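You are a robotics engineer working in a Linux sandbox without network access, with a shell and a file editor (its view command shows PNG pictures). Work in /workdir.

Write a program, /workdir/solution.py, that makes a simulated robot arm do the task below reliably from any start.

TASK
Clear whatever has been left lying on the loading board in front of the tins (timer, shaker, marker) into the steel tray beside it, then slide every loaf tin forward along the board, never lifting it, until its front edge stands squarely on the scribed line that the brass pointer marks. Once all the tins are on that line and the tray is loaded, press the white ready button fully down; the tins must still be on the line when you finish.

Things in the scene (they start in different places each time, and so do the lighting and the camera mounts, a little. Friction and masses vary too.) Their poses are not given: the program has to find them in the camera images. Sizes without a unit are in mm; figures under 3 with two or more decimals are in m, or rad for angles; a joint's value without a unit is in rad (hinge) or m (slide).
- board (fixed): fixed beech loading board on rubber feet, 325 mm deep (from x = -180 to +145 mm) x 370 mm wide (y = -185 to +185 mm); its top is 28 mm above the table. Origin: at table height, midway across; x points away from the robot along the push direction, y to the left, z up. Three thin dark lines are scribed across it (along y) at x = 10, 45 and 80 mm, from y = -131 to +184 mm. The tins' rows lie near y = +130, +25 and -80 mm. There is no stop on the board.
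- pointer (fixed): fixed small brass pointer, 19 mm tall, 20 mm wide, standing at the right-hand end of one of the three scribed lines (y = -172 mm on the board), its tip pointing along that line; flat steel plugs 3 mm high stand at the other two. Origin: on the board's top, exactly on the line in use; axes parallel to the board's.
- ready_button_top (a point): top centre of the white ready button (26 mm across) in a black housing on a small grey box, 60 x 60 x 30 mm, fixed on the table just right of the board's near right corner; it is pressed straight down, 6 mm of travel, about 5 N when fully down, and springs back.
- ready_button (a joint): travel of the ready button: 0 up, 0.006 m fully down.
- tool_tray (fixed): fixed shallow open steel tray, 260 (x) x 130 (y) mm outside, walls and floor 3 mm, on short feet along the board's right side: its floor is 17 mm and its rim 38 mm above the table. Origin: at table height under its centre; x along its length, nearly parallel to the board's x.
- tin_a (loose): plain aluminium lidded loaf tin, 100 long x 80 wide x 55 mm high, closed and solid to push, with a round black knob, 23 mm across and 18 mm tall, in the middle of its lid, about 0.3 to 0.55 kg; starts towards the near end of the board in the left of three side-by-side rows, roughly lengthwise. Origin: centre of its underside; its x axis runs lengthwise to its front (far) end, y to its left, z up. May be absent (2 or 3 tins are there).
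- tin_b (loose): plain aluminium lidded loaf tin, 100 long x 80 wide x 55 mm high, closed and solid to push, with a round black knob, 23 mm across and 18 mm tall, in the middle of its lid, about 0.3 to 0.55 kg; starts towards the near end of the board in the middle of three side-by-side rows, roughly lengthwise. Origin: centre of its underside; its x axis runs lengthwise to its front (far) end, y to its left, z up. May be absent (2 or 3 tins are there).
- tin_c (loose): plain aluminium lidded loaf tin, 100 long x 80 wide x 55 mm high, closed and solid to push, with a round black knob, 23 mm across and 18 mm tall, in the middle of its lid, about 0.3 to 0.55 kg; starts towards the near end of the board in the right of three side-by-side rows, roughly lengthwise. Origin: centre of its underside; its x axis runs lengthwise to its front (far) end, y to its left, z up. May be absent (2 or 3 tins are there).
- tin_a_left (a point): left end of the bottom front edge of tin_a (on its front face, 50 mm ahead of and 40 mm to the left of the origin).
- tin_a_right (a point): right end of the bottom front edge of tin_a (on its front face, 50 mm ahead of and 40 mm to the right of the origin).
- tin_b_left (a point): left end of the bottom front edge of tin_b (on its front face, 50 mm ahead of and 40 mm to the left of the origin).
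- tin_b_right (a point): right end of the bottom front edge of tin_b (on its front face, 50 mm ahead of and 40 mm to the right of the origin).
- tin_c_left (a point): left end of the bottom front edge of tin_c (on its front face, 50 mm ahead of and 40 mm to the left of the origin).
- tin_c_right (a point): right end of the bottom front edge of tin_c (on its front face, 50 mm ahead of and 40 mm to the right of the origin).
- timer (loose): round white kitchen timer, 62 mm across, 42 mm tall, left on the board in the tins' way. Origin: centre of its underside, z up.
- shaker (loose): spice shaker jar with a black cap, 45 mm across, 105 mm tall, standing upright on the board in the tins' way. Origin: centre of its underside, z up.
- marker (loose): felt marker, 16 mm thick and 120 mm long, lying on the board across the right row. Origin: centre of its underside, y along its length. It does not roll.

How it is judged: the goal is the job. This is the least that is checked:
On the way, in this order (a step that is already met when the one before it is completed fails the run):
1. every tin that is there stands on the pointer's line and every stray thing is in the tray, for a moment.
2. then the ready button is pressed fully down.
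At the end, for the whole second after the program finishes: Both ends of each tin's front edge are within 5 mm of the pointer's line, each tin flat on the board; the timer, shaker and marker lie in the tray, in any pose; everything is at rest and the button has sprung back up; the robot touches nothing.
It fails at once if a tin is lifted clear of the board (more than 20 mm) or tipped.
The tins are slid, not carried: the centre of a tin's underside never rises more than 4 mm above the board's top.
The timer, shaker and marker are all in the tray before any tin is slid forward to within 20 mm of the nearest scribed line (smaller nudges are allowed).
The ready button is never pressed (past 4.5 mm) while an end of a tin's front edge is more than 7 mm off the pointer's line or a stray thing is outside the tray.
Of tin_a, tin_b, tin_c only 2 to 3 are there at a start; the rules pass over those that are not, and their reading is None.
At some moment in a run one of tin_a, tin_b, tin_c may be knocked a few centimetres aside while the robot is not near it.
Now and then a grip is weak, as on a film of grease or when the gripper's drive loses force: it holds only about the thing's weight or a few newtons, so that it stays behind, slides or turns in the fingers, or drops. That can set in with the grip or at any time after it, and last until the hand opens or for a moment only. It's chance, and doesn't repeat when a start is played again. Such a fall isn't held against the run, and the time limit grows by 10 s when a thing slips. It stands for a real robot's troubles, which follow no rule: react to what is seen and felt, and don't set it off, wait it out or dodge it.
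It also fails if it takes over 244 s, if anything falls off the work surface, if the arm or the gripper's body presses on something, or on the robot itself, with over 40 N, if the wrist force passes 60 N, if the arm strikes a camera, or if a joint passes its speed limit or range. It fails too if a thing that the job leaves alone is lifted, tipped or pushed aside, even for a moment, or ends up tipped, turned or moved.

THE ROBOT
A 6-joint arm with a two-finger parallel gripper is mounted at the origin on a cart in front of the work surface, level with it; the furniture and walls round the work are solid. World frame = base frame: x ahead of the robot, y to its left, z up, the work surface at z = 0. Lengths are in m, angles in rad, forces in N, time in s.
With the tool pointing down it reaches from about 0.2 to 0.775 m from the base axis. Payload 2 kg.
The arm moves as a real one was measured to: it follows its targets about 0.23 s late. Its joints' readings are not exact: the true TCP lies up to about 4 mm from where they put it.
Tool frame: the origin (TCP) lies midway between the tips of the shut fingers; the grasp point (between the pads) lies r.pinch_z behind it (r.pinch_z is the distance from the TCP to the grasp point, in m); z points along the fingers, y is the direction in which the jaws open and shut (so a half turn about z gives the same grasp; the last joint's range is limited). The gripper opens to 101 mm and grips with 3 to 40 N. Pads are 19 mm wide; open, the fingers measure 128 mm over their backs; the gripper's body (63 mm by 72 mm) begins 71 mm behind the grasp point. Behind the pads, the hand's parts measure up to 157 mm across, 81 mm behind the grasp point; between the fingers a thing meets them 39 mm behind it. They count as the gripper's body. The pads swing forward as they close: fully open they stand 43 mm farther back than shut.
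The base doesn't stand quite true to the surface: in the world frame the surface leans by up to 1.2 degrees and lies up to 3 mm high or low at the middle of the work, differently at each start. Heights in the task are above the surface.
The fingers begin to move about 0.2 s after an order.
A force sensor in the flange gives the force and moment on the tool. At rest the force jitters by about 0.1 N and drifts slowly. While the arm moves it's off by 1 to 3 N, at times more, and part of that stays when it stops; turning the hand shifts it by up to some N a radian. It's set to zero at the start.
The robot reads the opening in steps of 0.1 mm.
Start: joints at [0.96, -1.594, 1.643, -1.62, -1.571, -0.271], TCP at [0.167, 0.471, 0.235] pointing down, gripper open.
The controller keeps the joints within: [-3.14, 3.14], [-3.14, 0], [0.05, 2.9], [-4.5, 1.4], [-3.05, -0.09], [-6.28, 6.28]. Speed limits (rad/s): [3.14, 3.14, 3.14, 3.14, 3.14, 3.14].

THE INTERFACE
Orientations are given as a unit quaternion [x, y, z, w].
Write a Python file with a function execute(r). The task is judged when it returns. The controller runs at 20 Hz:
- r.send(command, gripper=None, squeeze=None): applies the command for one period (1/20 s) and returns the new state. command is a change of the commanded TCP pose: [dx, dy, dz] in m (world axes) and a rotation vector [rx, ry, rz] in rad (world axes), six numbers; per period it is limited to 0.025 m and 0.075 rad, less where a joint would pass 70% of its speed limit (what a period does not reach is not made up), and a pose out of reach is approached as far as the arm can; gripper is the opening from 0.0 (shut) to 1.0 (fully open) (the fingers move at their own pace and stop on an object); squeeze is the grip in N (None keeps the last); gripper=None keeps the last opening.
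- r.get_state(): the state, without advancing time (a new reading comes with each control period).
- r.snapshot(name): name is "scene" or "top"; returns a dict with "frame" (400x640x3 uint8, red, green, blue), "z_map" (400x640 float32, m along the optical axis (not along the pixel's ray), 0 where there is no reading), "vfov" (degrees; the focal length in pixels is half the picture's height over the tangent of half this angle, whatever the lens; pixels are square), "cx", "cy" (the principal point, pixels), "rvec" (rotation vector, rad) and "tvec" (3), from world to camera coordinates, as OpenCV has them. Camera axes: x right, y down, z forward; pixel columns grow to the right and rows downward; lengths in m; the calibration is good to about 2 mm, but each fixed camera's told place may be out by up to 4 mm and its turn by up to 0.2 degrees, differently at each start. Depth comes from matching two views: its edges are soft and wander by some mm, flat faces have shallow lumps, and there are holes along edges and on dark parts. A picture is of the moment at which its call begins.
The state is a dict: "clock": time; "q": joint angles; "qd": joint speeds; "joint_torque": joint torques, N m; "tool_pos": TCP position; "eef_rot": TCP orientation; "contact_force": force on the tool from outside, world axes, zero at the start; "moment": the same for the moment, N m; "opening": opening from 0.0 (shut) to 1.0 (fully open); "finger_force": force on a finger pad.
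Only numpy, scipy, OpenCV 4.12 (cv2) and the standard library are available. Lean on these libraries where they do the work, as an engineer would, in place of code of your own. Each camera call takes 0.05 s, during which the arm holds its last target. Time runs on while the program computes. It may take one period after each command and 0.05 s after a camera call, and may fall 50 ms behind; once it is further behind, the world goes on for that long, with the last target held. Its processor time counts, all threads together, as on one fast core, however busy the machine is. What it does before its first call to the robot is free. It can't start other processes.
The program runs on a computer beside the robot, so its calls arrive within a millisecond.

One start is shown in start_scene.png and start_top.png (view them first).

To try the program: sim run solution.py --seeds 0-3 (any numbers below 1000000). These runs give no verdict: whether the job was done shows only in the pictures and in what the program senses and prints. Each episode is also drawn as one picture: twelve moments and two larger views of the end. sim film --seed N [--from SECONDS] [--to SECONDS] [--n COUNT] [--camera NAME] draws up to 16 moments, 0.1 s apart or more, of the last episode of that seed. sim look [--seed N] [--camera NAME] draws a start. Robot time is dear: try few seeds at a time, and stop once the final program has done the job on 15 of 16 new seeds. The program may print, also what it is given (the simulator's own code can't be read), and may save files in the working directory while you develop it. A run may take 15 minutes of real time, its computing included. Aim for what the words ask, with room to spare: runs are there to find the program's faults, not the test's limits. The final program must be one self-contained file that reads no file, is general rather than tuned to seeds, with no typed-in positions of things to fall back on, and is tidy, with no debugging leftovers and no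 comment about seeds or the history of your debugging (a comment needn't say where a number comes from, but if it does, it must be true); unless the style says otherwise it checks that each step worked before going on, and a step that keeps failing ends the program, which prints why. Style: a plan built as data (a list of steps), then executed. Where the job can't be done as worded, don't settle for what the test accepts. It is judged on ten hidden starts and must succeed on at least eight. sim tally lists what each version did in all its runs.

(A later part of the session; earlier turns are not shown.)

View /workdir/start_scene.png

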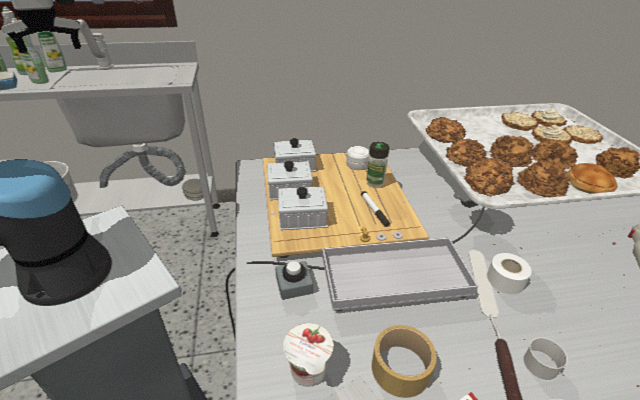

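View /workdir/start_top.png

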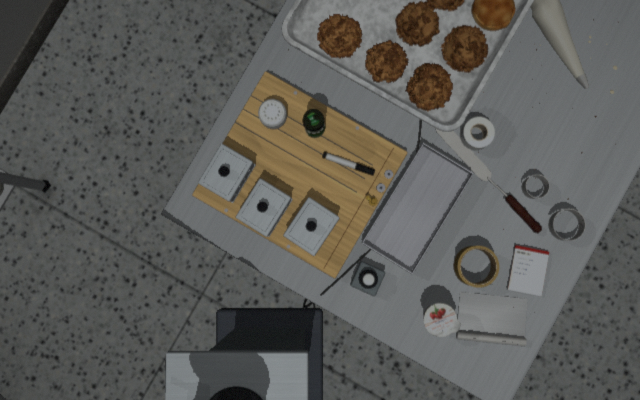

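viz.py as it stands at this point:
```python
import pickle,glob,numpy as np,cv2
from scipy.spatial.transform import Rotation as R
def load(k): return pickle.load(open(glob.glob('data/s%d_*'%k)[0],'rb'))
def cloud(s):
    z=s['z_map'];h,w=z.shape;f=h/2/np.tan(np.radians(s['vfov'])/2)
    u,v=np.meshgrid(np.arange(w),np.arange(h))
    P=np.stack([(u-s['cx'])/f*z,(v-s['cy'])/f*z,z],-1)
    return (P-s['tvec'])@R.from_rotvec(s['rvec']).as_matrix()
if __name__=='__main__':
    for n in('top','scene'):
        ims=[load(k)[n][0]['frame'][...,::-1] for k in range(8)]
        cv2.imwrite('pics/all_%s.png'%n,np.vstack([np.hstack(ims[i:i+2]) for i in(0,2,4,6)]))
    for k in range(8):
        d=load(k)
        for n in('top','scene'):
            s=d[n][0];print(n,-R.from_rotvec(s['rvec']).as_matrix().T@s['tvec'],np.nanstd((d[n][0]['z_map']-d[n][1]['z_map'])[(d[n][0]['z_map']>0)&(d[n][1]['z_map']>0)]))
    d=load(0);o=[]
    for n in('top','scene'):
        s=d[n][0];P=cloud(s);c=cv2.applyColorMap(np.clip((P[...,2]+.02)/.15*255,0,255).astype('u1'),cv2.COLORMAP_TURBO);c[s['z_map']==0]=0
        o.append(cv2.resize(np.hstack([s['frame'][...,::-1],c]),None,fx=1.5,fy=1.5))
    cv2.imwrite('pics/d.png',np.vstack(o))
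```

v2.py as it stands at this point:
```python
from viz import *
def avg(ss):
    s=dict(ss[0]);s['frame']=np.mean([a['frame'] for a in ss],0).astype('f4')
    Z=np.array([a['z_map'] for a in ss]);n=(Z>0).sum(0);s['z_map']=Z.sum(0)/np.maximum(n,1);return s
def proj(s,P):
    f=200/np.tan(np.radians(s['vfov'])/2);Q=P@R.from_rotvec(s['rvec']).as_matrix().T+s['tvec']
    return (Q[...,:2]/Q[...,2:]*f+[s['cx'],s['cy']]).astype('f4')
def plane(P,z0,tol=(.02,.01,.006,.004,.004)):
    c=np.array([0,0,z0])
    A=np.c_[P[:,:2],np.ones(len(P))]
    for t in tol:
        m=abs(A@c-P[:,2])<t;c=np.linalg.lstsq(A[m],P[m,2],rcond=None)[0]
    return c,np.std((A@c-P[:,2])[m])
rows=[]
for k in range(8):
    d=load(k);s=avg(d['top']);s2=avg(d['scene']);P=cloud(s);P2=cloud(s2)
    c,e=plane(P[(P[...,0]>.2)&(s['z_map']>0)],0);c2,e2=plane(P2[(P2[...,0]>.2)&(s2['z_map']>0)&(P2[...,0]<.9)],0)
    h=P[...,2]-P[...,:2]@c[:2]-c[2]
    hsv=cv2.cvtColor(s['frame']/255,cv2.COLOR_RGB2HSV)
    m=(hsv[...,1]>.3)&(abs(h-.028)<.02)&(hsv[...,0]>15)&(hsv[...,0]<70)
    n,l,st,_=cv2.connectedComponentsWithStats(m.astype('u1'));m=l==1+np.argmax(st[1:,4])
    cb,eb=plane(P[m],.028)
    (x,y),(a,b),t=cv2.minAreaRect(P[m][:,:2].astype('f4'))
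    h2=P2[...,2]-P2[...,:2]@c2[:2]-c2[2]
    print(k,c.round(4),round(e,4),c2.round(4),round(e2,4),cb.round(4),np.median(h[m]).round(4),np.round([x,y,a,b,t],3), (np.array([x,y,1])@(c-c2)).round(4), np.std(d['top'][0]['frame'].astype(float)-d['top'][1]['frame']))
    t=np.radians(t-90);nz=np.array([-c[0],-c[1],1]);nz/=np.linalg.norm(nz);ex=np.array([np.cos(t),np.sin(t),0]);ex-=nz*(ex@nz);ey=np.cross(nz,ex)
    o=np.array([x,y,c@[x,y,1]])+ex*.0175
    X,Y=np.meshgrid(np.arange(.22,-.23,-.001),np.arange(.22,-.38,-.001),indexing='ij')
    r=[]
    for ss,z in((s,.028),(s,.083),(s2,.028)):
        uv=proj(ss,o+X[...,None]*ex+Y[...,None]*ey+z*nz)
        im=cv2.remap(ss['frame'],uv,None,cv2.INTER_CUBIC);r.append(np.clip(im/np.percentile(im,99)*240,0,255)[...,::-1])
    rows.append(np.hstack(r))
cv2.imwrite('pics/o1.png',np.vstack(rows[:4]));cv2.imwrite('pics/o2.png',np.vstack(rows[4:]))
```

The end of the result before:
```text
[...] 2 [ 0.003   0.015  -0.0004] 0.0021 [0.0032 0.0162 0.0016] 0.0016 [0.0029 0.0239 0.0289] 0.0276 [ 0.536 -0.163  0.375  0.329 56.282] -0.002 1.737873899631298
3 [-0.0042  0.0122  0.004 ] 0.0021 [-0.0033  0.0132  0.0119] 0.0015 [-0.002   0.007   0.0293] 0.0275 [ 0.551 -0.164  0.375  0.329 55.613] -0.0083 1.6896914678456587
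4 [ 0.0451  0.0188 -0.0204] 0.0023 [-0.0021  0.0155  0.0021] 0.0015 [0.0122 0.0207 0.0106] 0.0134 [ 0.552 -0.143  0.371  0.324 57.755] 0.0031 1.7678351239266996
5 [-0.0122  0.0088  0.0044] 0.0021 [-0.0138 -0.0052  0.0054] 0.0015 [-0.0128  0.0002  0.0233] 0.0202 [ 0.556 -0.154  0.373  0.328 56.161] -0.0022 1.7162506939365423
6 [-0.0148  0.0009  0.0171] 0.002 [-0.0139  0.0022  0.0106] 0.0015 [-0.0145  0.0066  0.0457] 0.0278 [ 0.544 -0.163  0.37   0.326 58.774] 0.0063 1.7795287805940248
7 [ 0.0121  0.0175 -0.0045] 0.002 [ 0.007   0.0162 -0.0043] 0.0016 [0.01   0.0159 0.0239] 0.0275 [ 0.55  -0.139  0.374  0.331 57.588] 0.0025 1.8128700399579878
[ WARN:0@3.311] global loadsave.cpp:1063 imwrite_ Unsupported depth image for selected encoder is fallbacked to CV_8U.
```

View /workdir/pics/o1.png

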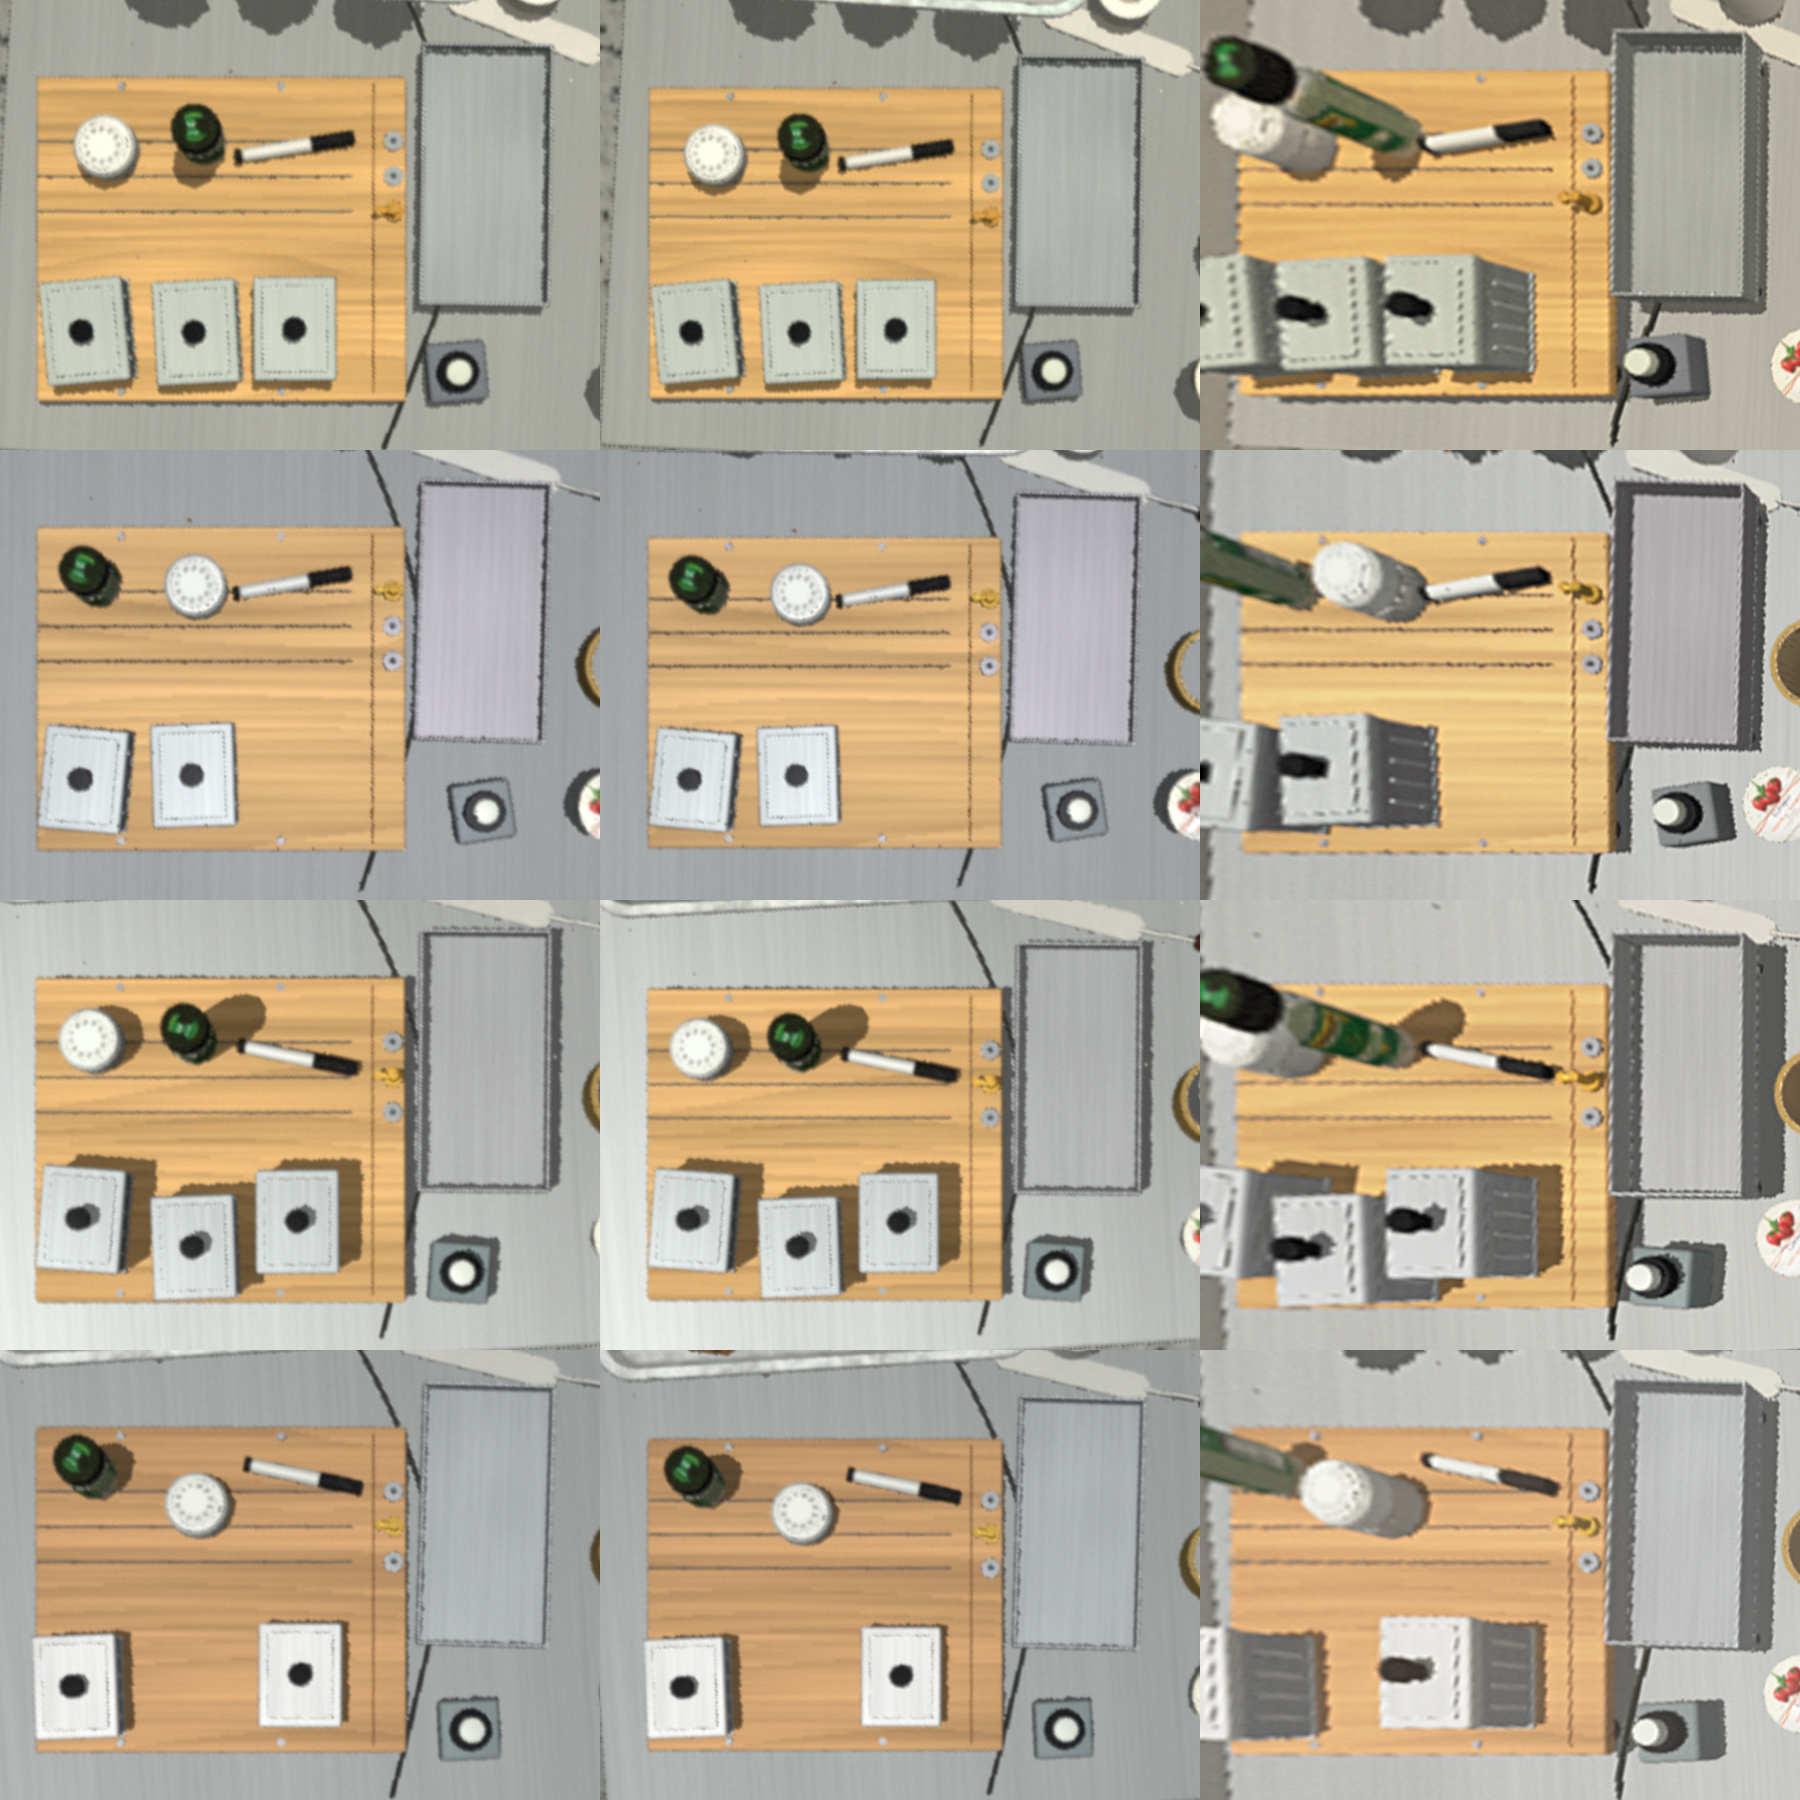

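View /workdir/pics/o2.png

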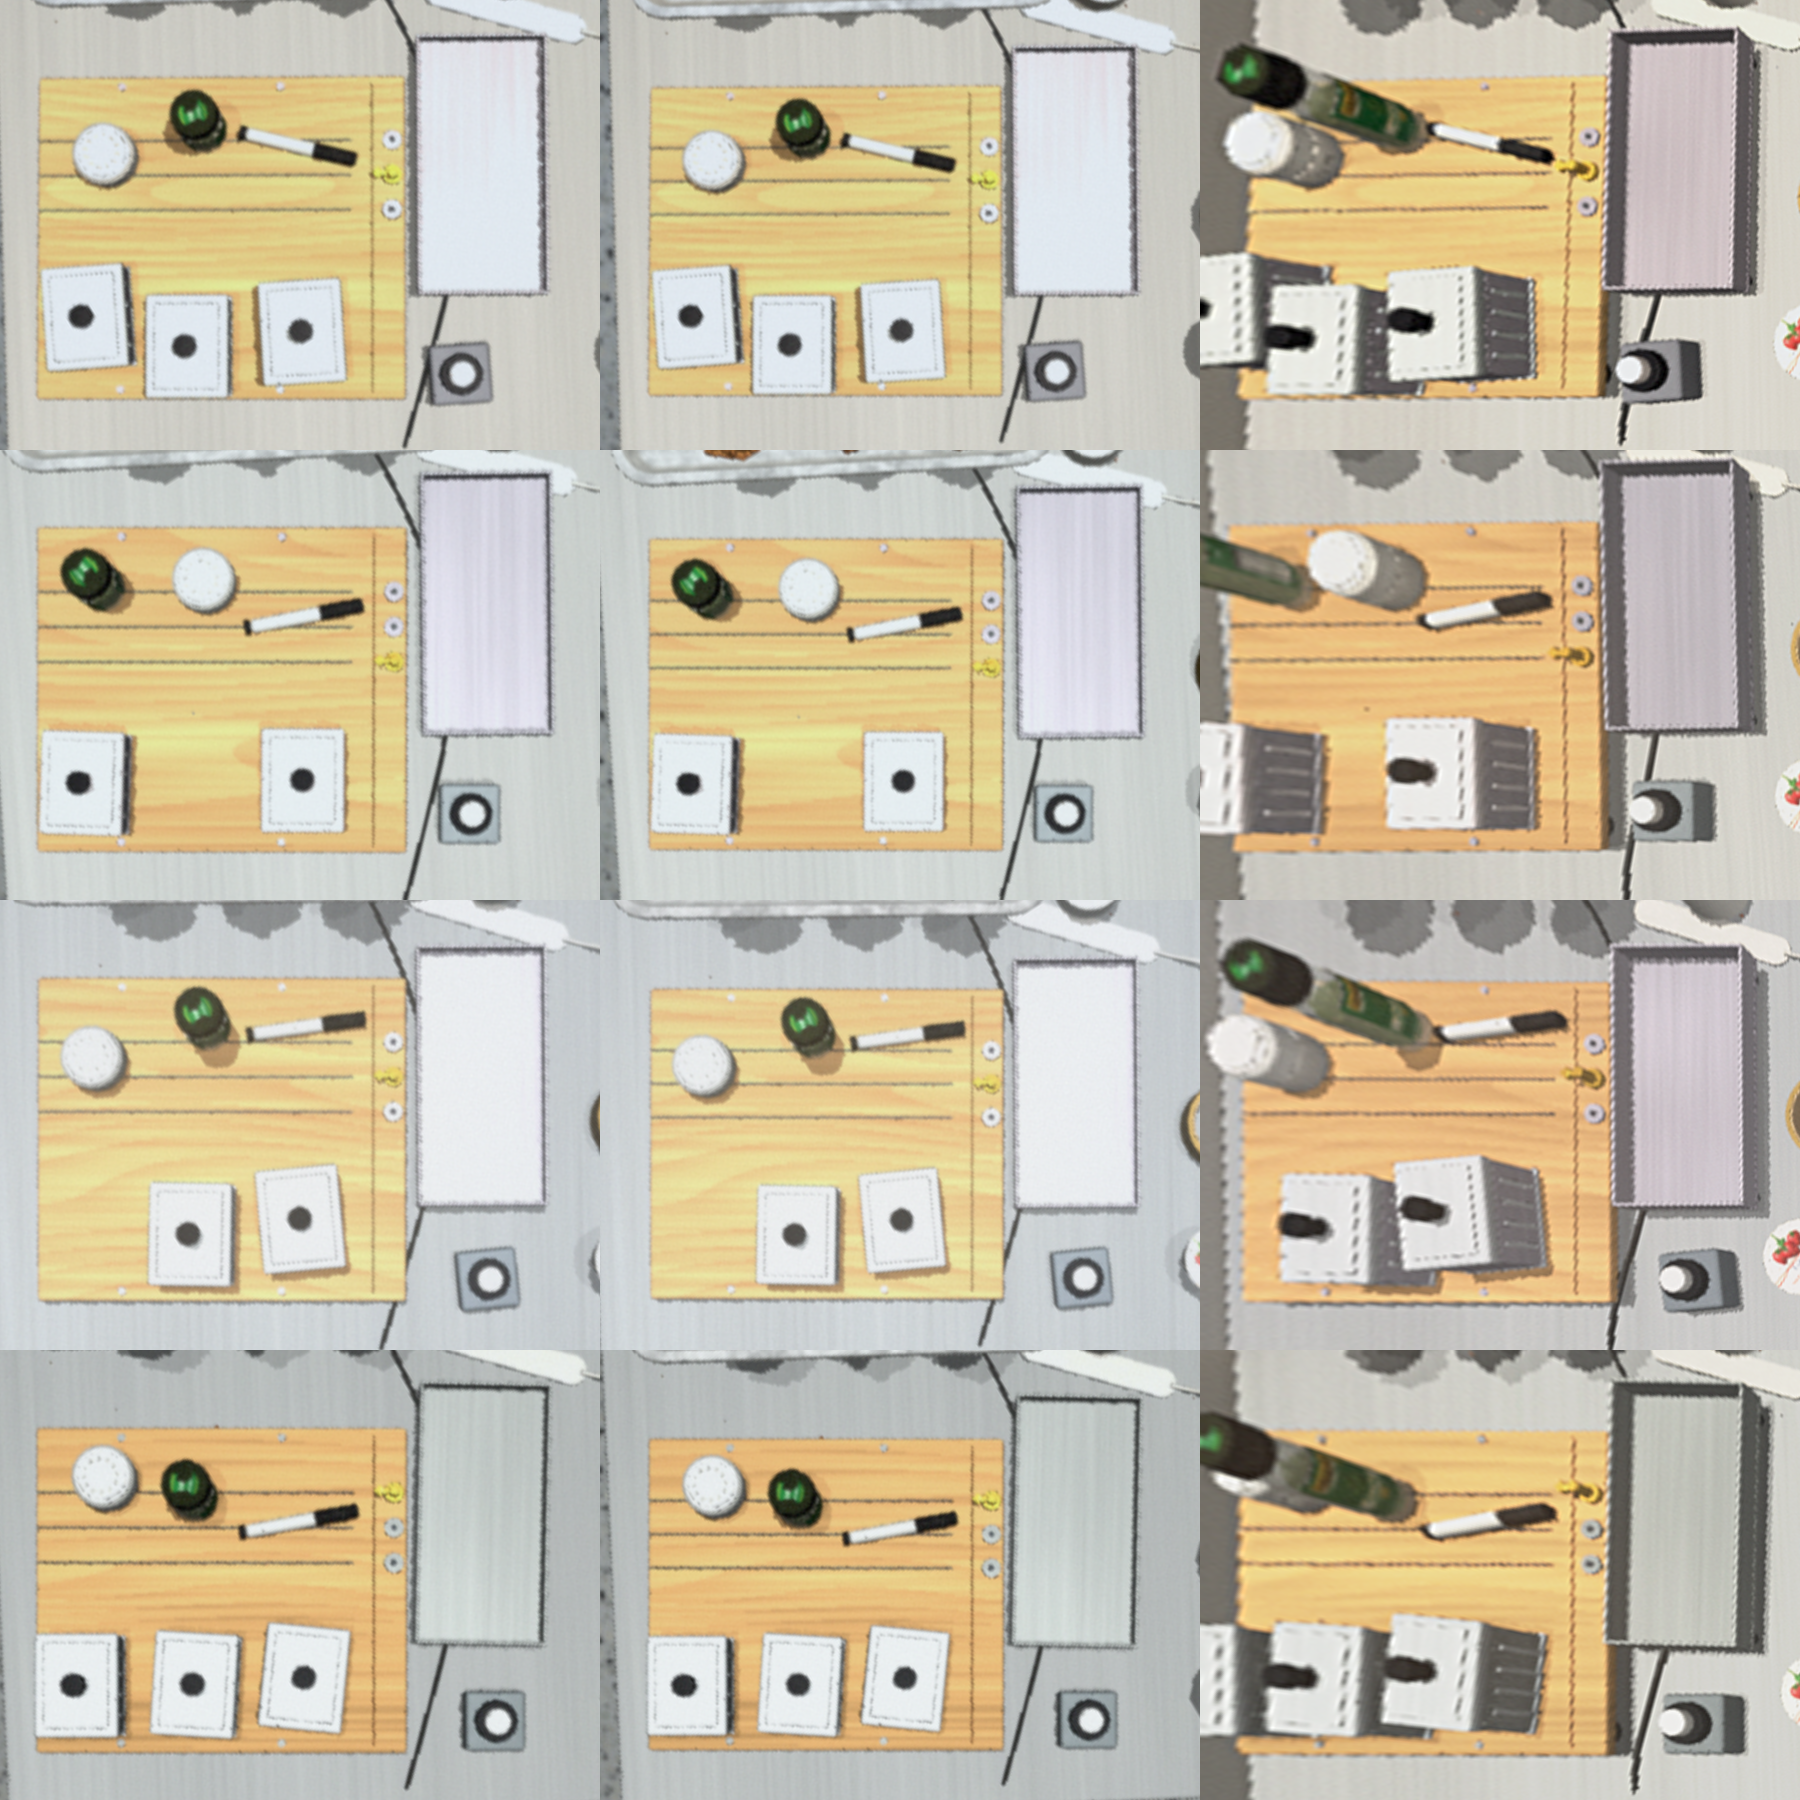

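```bash
cd /workdir; cat > p1.py <<'E'
"""Clear the loading board, slide the loaf tins to the pointer's line, press the ready button.

Everything is measured and planned in the board's frame (x forward, y left, z = 0 on the
board's top). The top camera gives the tins' poses relative to the scribed lines in the same
picture, so its calibration error cancels; the offset between camera and arm is learnt by touch
and from where the tins end up.
"""
from dataclasses import dataclass

import cv2
import numpy as np
from scipy import ndimage, optimize
from scipy.spatial.transform import Rotation

cv2.setNumThreads(1)

# Sizes in m; heights are relative to the board's top.
BOARD_X, BOARD_Y, TABLE_Z = (-0.180, 0.145), (-0.185, 0.185), -0.028
LINES, LINE_Y, POINTER_Y = (0.010, 0.045, 0.080), (-0.131, 0.184), -0.172
ROWS = (0.130, 0.025, -0.080)
TIN_HALF, LID_Z, KNOB_RADIUS, KNOB_Z = np.array([0.050, 0.040]), 0.055, 0.0115, 0.073
TRAY_HALF, TRAY_WALL, TRAY_FLOOR_Z, TRAY_RIM_Z = np.array([0.130, 0.065]), 0.003, -0.011, 0.010
BUTTON_RADIUS, BUTTON_TRAVEL = 0.013, 0.006
SIZES = {"timer": (0.062, 0.042), "shaker": (0.045, 0.105), "marker": (0.016, 0.120)}  # across, along

CELL = 0.002  # of the plan view, which covers the board, the tray and the table round them
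GRID = np.stack(np.meshgrid(np.arange(-0.27, 0.27, CELL), np.arange(-0.44, 0.27, CELL), indexing="ij"), -1)


class StepFailed(Exception):
    """A step did not have the effect it should have."""


# ---------------------------------------------------------------- geometry

def unit(angle):
    return np.array([np.cos(angle), np.sin(angle)])


def turn(angle):
    return np.column_stack([unit(angle), unit(angle + np.pi / 2)])


def to_local(pose, xy):
    return (xy - pose[:2]) @ turn(pose[2])


def from_local(pose, xy):
    return xy @ turn(pose[2]).T + pose[:2]


def wrap(angle, period=np.pi):
    return (angle + period / 2) % period - period / 2


def box_distance(xy, half):
    """Signed distance from a rectangle about the origin, negative inside."""
    d = np.abs(xy) - half
    return np.linalg.norm(np.maximum(d, 0), axis=-1) + np.minimum(d.max(-1), 0)


def board_distance(xy):
    return box_distance(xy - [np.mean(BOARD_X), 0], [np.ptp(BOARD_X) / 2, BOARD_Y[1]])


def segment(a, b, normal):
    """Sample points along an edge, each with the edge's normal."""
    points = np.linspace(a, b, int(np.linalg.norm(np.subtract(b, a)) / CELL))
    return np.hstack([points, np.tile(normal, (len(points), 1))])


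def rectangle(half, centre=(0, 0)):
    (a, b), gap = half, 0.006
    edges = [segment((s * a, gap - b), (s * a, b - gap), (s, 0)) for s in (1, -1)]
    edges += [segment((gap - a, s * b), (a - gap, s * b), (0, s)) for s in (1, -1)]
    return np.vstack(edges) + [*centre, 0, 0]


def circle(radius):
    normals = unit(np.linspace(0, 2 * np.pi, 40, endpoint=False)).T
    return np.hstack([radius * normals, normals])


@dataclass
class Frame:
    """A pose in the world frame."""
    origin: np.ndarray
    axes: np.ndarray

    def to_world(self, p):
        return p @ self.axes.T + self.origin

    def from_world(self, p):
        return (p - self.origin) @ self.axes

    def moved(self, pose):
        return Frame(self.to_world(np.array([pose[0], pose[1], 0])),
                     self.axes @ Rotation.from_euler("z", pose[2]).as_matrix())


# ---------------------------------------------------------------- pictures

class View:
    """The mean of a few pictures from one camera, and the frame in which it is read."""

    def __init__(self, shots, frame=None):
        shot = shots[0]
        self.frame = frame
        self.rgb = np.mean([s["frame"] for s in shots], axis=0, dtype=np.float32)
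        depths = np.array([s["z_map"] for s in shots])
        self.valid = (depths > 0).any(0)
        depth = depths.sum(0) / np.maximum((depths > 0).sum(0), 1)
        self.focal = depth.shape[0] / 2 / np.tan(np.radians(shot["vfov"]) / 2)
        self.centre = np.array([shot["cx"], shot["cy"]])
        axes = Rotation.from_rotvec(np.ravel(shot["rvec"])).as_matrix().T
        self.camera = Frame(-axes @ np.ravel(shot["tvec"]), axes)
        v, u = np.indices(depth.shape)
        rays = np.dstack([(u - shot["cx"]) / self.focal, (v - shot["cy"]) / self.focal, np.ones(u.shape)])
        self.cloud = self.camera.to_world(rays * depth[..., None])
        self.grey = self.rgb.mean(-1)
        self.blue = np.ascontiguousarray(self.rgb[..., 2])
        self.warmth = (self.rgb[..., 0] - self.blue) / (self.rgb[..., 0] + 5)  # high on wood and brass

    def pixels(self, xy, z):
        p = np.concatenate([xy, np.broadcast_to(z, xy.shape[:-1])[..., None]], -1)
        p = self.camera.from_world(self.frame.to_world(p))
        return (p[..., :2] / p[..., 2:] * self.focal + self.centre).astype(np.float32)

    def sample(self, image, xy, z):
        """The image's values at a 2-D array of points on the level z."""
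        return cv2.remap(image, self.pixels(xy, z), None, cv2.INTER_LINEAR, borderMode=cv2.BORDER_REPLICATE)

    def plan_view(self):
        """Height and colour of the highest thing seen over each cell of GRID."""
        points, colours = self.frame.from_world(self.cloud[self.valid]), self.rgb[self.valid]
        cells = np.round((points[:, :2] - GRID[0, 0]) / CELL).astype(int)
        order = np.flatnonzero(((cells >= 0) & (cells < GRID.shape[:2])).all(1))
        order = order[np.argsort(points[order, 2])]
        index = np.full(GRID.shape[:2], -1)
        index[tuple(cells[order].T)] = order
        nearest = ndimage.distance_transform_edt(index < 0, return_distances=False, return_indices=True)
        index = index[tuple(nearest)]
        return cv2.medianBlur(points[index, 2].astype(np.float32), 3), colours[index]

    def fit_outline(self, image, outline, z, pose, reach, dark_line=False):
        """Fit an outline to where the image falls outwards (or to thin dark lines).

        Returns the pose (x, y, yaw) and the share of the outline that was found in the picture.
        """
        step = 0.0005
        pose = np.array(pose, float)
        for span in (reach, 0.003):
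            offsets = np.arange(-span - 0.003, span + 0.003 + step / 2, step)
            points, normals = from_local(pose, outline[:, :2]), outline[:, 2:] @ turn(pose[2]).T
            profiles = self.sample(image, points[:, None] + offsets[:, None] * normals[:, None], z)
            response = ndimage.gaussian_filter(profiles, (1, 2.5), order=(0, 2 if dark_line else 1))
            response = (response if dark_line else -response)[:, 5:-5]
            peak = response[:, 1:-1].argmax(1) + 1
            a, b, c = (response[np.arange(len(peak)), peak + k] for k in (-1, 0, 1))
            shift = offsets[5:-5][peak] + step * np.clip((a - c) / (2 * (a - 2 * b + c) - 1e-9), -1, 1)
            weight = np.clip(b / (np.percentile(b, 70) + 1e-9), 0, 1)
            lever = outline[:, 0] * outline[:, 3] - outline[:, 1] * outline[:, 2]
            # The unknowns: shift, turn, and how much larger than the outline the thing looks.
            matrix = np.column_stack([normals, lever, np.full(len(lever), not dark_line)])
            fit = optimize.least_squares(lambda d: np.append(weight * (matrix @ d - shift), 0.01 * d),
                                         np.zeros(4), loss="soft_l1", f_scale=0.0005)
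            pose += fit.x[:3]
        return pose, np.mean((np.abs(matrix @ fit.x - shift) < 0.0015) & (weight > 0.25))


def largest_blob(mask):
    labels, count = ndimage.label(mask)
    return labels == 1 + np.argmax(np.bincount(labels.ravel())[1:]) if count else mask


def disc_mean(image, inner, outer):
    """Mean of a plan view over a ring round each cell."""
    n = int(outer / CELL) + 1
    radius = np.hypot(*np.mgrid[-n:n + 1, -n:n + 1]) * CELL
    kernel = ((radius >= inner) & (radius <= outer)).astype(np.float32)
    return cv2.filter2D(image.astype(np.float32), -1, kernel / kernel.sum())


def best_cell(score):
    return np.unravel_index(np.argmax(score), score.shape)


# ---------------------------------------------------------------- the fixed things

def find_board(view):
    """The board's frame as this camera has it: level from depth, place and turn from its colour."""
    cloud = view.cloud
    wood = largest_blob(view.valid & (view.warmth > 0.27) & (np.abs(cloud[..., 2] + TABLE_Z) < 0.025))
    if wood.sum() < 3000:
        raise StepFailed("the board is not in view")
    centre = cloud[wood].mean(0)
    near = view.valid & (np.linalg.norm(cloud - centre, axis=-1) < 0.55) & (cloud[..., 0] > 0.2)
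    points = cloud[near] - centre
    level = points[:, 2] - np.where(wood[near], 0, TABLE_Z)
    matrix = np.column_stack([points[:, :2], np.ones(len(points))])
    used = wood[near]
    for tolerance in (0.008, 0.006, 0.005, 0.004, 0.004, 0.004):
        plane = np.linalg.lstsq(matrix[used], level[used], rcond=None)[0]
        used = np.abs(matrix @ plane - level) < tolerance
    tilt = Rotation.align_vectors([[-plane[0], -plane[1], 1]], [[0, 0, 1]])[0]
    view.frame = Frame(centre + [0, 0, plane[2]], tilt.as_matrix())
    middle, size, angle = cv2.minAreaRect(view.frame.from_world(cloud[wood])[:, :2].astype(np.float32))
    yaw = wrap(np.radians(angle) + (np.pi / 2 if size[0] > size[1] else 0))
    view.frame = view.frame.moved([*(middle - np.mean(BOARD_X) * unit(yaw)), yaw])


def refine_board(view):
    """Settle the view's frame on the board's edges, then on the scribed lines."""
    edges = rectangle((np.ptp(BOARD_X) / 2, BOARD_Y[1]), (np.mean(BOARD_X), 0))
    pose, seen = view.fit_outline(view.warmth, edges, 0, (0, 0, 0), 0.010)
    if seen < 0.5:
        raise StepFailed("the board's edges were not found")
    lines = np.vstack([segment((x, LINE_Y[0]), (x, LINE_Y[1]), (1, 0)) for x in LINES])
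    pose, seen = view.fit_outline(view.grey, lines, 0, pose, 0.004, dark_line=True)
    if seen < 0.3:
        raise StepFailed("the scribed lines were not found")
    view.frame = view.frame.moved(pose)


def find_line(view):
    """x of the line in use: the pointer is as yellow as the board, the two plugs are grey."""
    ring = circle(0.005)[:, :2]
    warmth = view.sample(view.warmth, np.array([ring + (x, POINTER_Y) for x in LINES]), 0.003).mean(1)
    order = np.argsort(warmth)
    if warmth[order[2]] - warmth[order[1]] < 0.12:
        raise StepFailed("cannot tell the pointer from the plugs")
    return LINES[order[2]]


def find_plugs(view, line):
    """Mean offset of the two plugs from where this view's frame puts them."""
    offsets = np.stack(np.meshgrid(*[np.arange(-0.016, 0.0161, 0.0005)] * 2, indexing="ij"), -1)
    warmth = sum(view.sample(view.warmth, offsets + (x, POINTER_Y), 0.002) for x in LINES if x != line)
    return offsets[best_cell(-ndimage.gaussian_filter(warmth, 10))]


def find_tray(view):
    """The tray's pose: a rectangle of floor beside the board, with its walls round it."""
    height, _ = view.plan_view()
    raised = (height > TRAY_FLOOR_Z - 0.007) & (height < TRAY_RIM_Z) & (GRID[..., 1] < BOARD_Y[0] - 0.004)
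    size = tuple(np.round(2 * TRAY_HALF / CELL).astype(int))
    centre = GRID[best_cell(ndimage.uniform_filter(raised.astype(float), size))]
    guesses = [view.fit_outline(view.grey, rectangle(TRAY_HALF - TRAY_WALL), 0, (*centre, yaw), 0.010)
               for yaw in (-0.05, 0, 0.05)]
    pose, seen = max(guesses, key=lambda guess: guess[1])
    if seen < 0.4 or raised[box_distance(to_local(pose, GRID), TRAY_HALF) < 0].mean() < 0.7:
        raise StepFailed("the tray was not found")
    return pose


def find_button(view):
    """The button's top: a white disc in a black ring, off the board's near right corner."""
    height, _ = view.plan_view()
    grey = view.sample(view.grey, GRID, 0.020)
    white, black = disc_mean(grey, 0, 0.010), disc_mean(grey, 0.016, 0.020)
    near = np.linalg.norm(GRID - (BOARD_X[0], BOARD_Y[0]), axis=-1) < 0.14
    score = (white - black) / (white + black) * (near & (board_distance(GRID) > 0.015) & (height > -0.005))
    cell = best_cell(score)
    z = float(disc_mean(height, 0, 0.008)[cell])
    pose, seen = view.fit_outline(view.grey, circle(BUTTON_RADIUS), z, (*GRID[cell], 0), 0.004)
    if score[cell] < 0.2 or seen < 0.6:
        raise StepFailed("the button was not found")
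    return np.array([*pose[:2], z])


# ---------------------------------------------------------------- the loose things

def find_tins(view, height):
    """Poses of the tins, left to right: a dark knob on a light lid, then the lid's outline."""
    blue = view.sample(view.blue, GRID, LID_Z)
    knobs = view.sample(view.blue, GRID, KNOB_Z - 0.004)
    lid, knob = disc_mean(knobs, 0.020, 0.032), disc_mean(knobs, 0, 0.009)
    level = disc_mean(np.abs(height - LID_Z) < 0.012, 0.018, 0.032)
    score = (lid - knob) / (lid + knob + 1) * ((level > 0.7) & (board_distance(GRID) < 0))
    outline = rectangle(TIN_HALF)
    tins = []
    while score.max() > 0.25:
        centre = GRID[best_cell(score)]
        score[np.linalg.norm(GRID - centre, axis=-1) < 0.06] = 0
        poses = [np.array([*centre, yaw]) for yaw in np.radians(np.arange(-90, 90, 2))]
        inside, outside = (view.sample(view.blue, np.array(
            [from_local(p, outline[:, :2] + d * outline[:, 2:]) for p in poses]), LID_Z) for d in (-0.003, 0.003))
        pose, seen = view.fit_outline(view.blue, outline, LID_Z, poses[np.argmax((inside - outside).mean(1))], 0.005)
        if seen > 0.5:
            tins.append(pose)
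    return sorted(tins, key=lambda pose: -pose[1])
E
cat > t1.py <<'E'
from viz import load
from p1 import *
import time
np.set_printoptions(precision=1,suppress=True,linewidth=200)
rows=[]
for k in range(8):
    d=load(k);t=time.process_time()
    v=View(d['top']);find_board(v);f0=v.frame;refine_board(v);line=find_line(v)
    s=View(d['scene']);find_board(s)
    fs=s.frame
    o=v.frame.origin.copy(); 
    o=fs.from_world(o); ax=fs.axes.T@v.frame.axes[:,0]
    s.frame=fs.moved([o[0],o[1],np.arctan2(ax[1],ax[0])])
    print(k,line,'plugs',find_plugs(v,line)*1e3,find_plugs(s,line)*1e3,'dz',-o[2]*1e3,'dn(mrad)',(fs.axes[:,2]-v.frame.axes[:,2])*1e3)
    h,c=v.plan_view();tray=find_tray(v);b=find_button(v);tins=find_tins(v,h)
    print('  tray',tray*[1e3,1e3,57.3],'btn',b*1e3,[p*[1e3,1e3,57.3] for p in tins],round(time.process_time()-t,2))
    hs,_=s.plan_view();print('  btn z scene',hs[np.linalg.norm(GRID-b[:2],axis=-1)<.015].max())
    im=np.clip(v.rgb/np.percentile(v.rgb,99.5)*255,0,255)[...,::-1].astype('u1');S=4
    im=cv2.resize(im,None,fx=S,fy=S,interpolation=cv2.INTER_CUBIC)
    def dr(xy,z):
        for p in v.pixels(xy,z)[::3]: cv2.circle(im,tuple(np.round((p+.5)*S-.5).astype(int)),1,(0,0,255),-1)
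    for p in tins: dr(from_local(p,rectangle(TIN_HALF)[:,:2]),LID_Z)
    dr(from_local(tray,rectangle(TRAY_HALF)[:,:2]),TRAY_RIM_Z);dr(circle(.013)[:,:2]+b[:2],b[2]);dr(segment((line,-.13),(line,.18),(0,0))[:,:2],0)
    hc=cv2.applyColorMap(np.clip((h+.04)/.15*255,0,255).astype('u1'),cv2.COLORMAP_TURBO)[::-1,::-1]
    rows.append(np.hstack([cv2.resize(im[60*S:320*S,160*S:500*S],None,fx=.75,fy=.75,interpolation=cv2.INTER_AREA),cv2.resize(hc,(1020,780))]))
cv2.imwrite('pics/o1.png',np.vstack([rows[0],rows[2]]));cv2.imwrite('pics/o2.png',np.vstack([rows[5],rows[6]]))
E
python3 t1.py
```

View /workdir/pics/o1.png

```text
0 0.01 plugs [ 0.5 -0.5] [ 6.  -3.5] dz 3.5569353257573595 dn(mrad) [ 0.1 -0.  -0. ]
  tray [  41.9 -260.8   -0.8] btn [-150.3 -236.2   18.9] [array([-110.2,  126.8,    5.4]), array([-111.1,   20.3,    3.2]), array([-107.8,  -74.9,    0.3])] 1.89
  btn z scene 0.024195373
1 0.08 plugs [0.5 0. ] [-2.5  1. ] dz -1.7324035799008755 dn(mrad) [-1.4 -1.7 -0. ]
  tray [  58.  -258.7   -1.7] btn [-139.9 -263.1   20.8] [array([-108.4,  128.8,   -5.4]), array([-104.3,   23.3,    1.8])] 1.58
  btn z scene 0.023251297
2 0.045 plugs [ 0.5 -0.5] [-7.  -2.5] dz 2.5561302441082674 dn(mrad) [ 0.4 -3.  -0. ]
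  tray [  61.5 -269.5   -0.5] btn [-150.2 -239.5   18.8] [array([-97.9, 129.9,  -4.3]), array([-124.8,   22. ,    2.2]), array([-100.3,  -77.7,    0.2])] 1.46
  btn z scene 0.022808148
3 0.045 plugs [ 0.  -0.5] [-4.5 -8.5] dz 9.141853276207607 dn(mrad) [ 0.5 -4.4 -0.1]
  tray [  56.2 -264.3   -1.6] btn [-158.5 -248.9   16.5] [array([-115.9,  136.2,    2.2]), array([-105. ,  -79.7,   -0.2])] 1.43
  btn z scene 0.02406755
4 0.045 plugs [ 0.  -1.5] [0.5 1.5] dz 13.533815100836142 dn(mrad) [-0.7  0.1  0. ]
  tray [  53.8 -259.7    0.2] btn [-156.  -241.7   19.8] [array([-100.4,  127.1,    4.2]), array([-128.5,   27.5,    0.1]), array([-114.8,  -84. ,    3.5])] 1.47
  btn z scene 0.02134248
5 0.01 plugs [ 0.  -1.5] [2.5 3.5] dz 10.656915904641869 dn(mrad) [-2.9 -1.5  0.1]
  tray [  66.2 -263.9    0.8] btn [-142.3 -250.    23. ] [array([-112.7,  130.1,   -1.6]), array([-109.8,  -83.4,   -0.1])] 1.41
  btn z scene 0.02414198
6 0.045 plugs [0.  0.5] [0. 4.] dz -5.7574352081008735 dn(mrad) [-0.7 -2.7  0. ]
  tray [  42.9 -258.1    0.5] btn [-156.8 -266.3   21.8] [array([-113. ,   25.7,   -0.9]), array([-98.3, -80.1,   5.4])] 1.55
  btn z scene 0.024063777
7 0.08 plugs [ 0.  -0.5] [-1.5  1.5] dz -1.3850653389784513 dn(mrad) [ 5.2 -2.3  0. ]
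  tray [  57.  -257.9   -1.1] btn [-148.  -273.8   23.7] [array([-113. ,  134.4,    0.2]), array([-111.9,   21.8,   -3.4]), array([-105.3,  -83.9,   -5.7])] 1.51
  btn z scene 0.023514614
```

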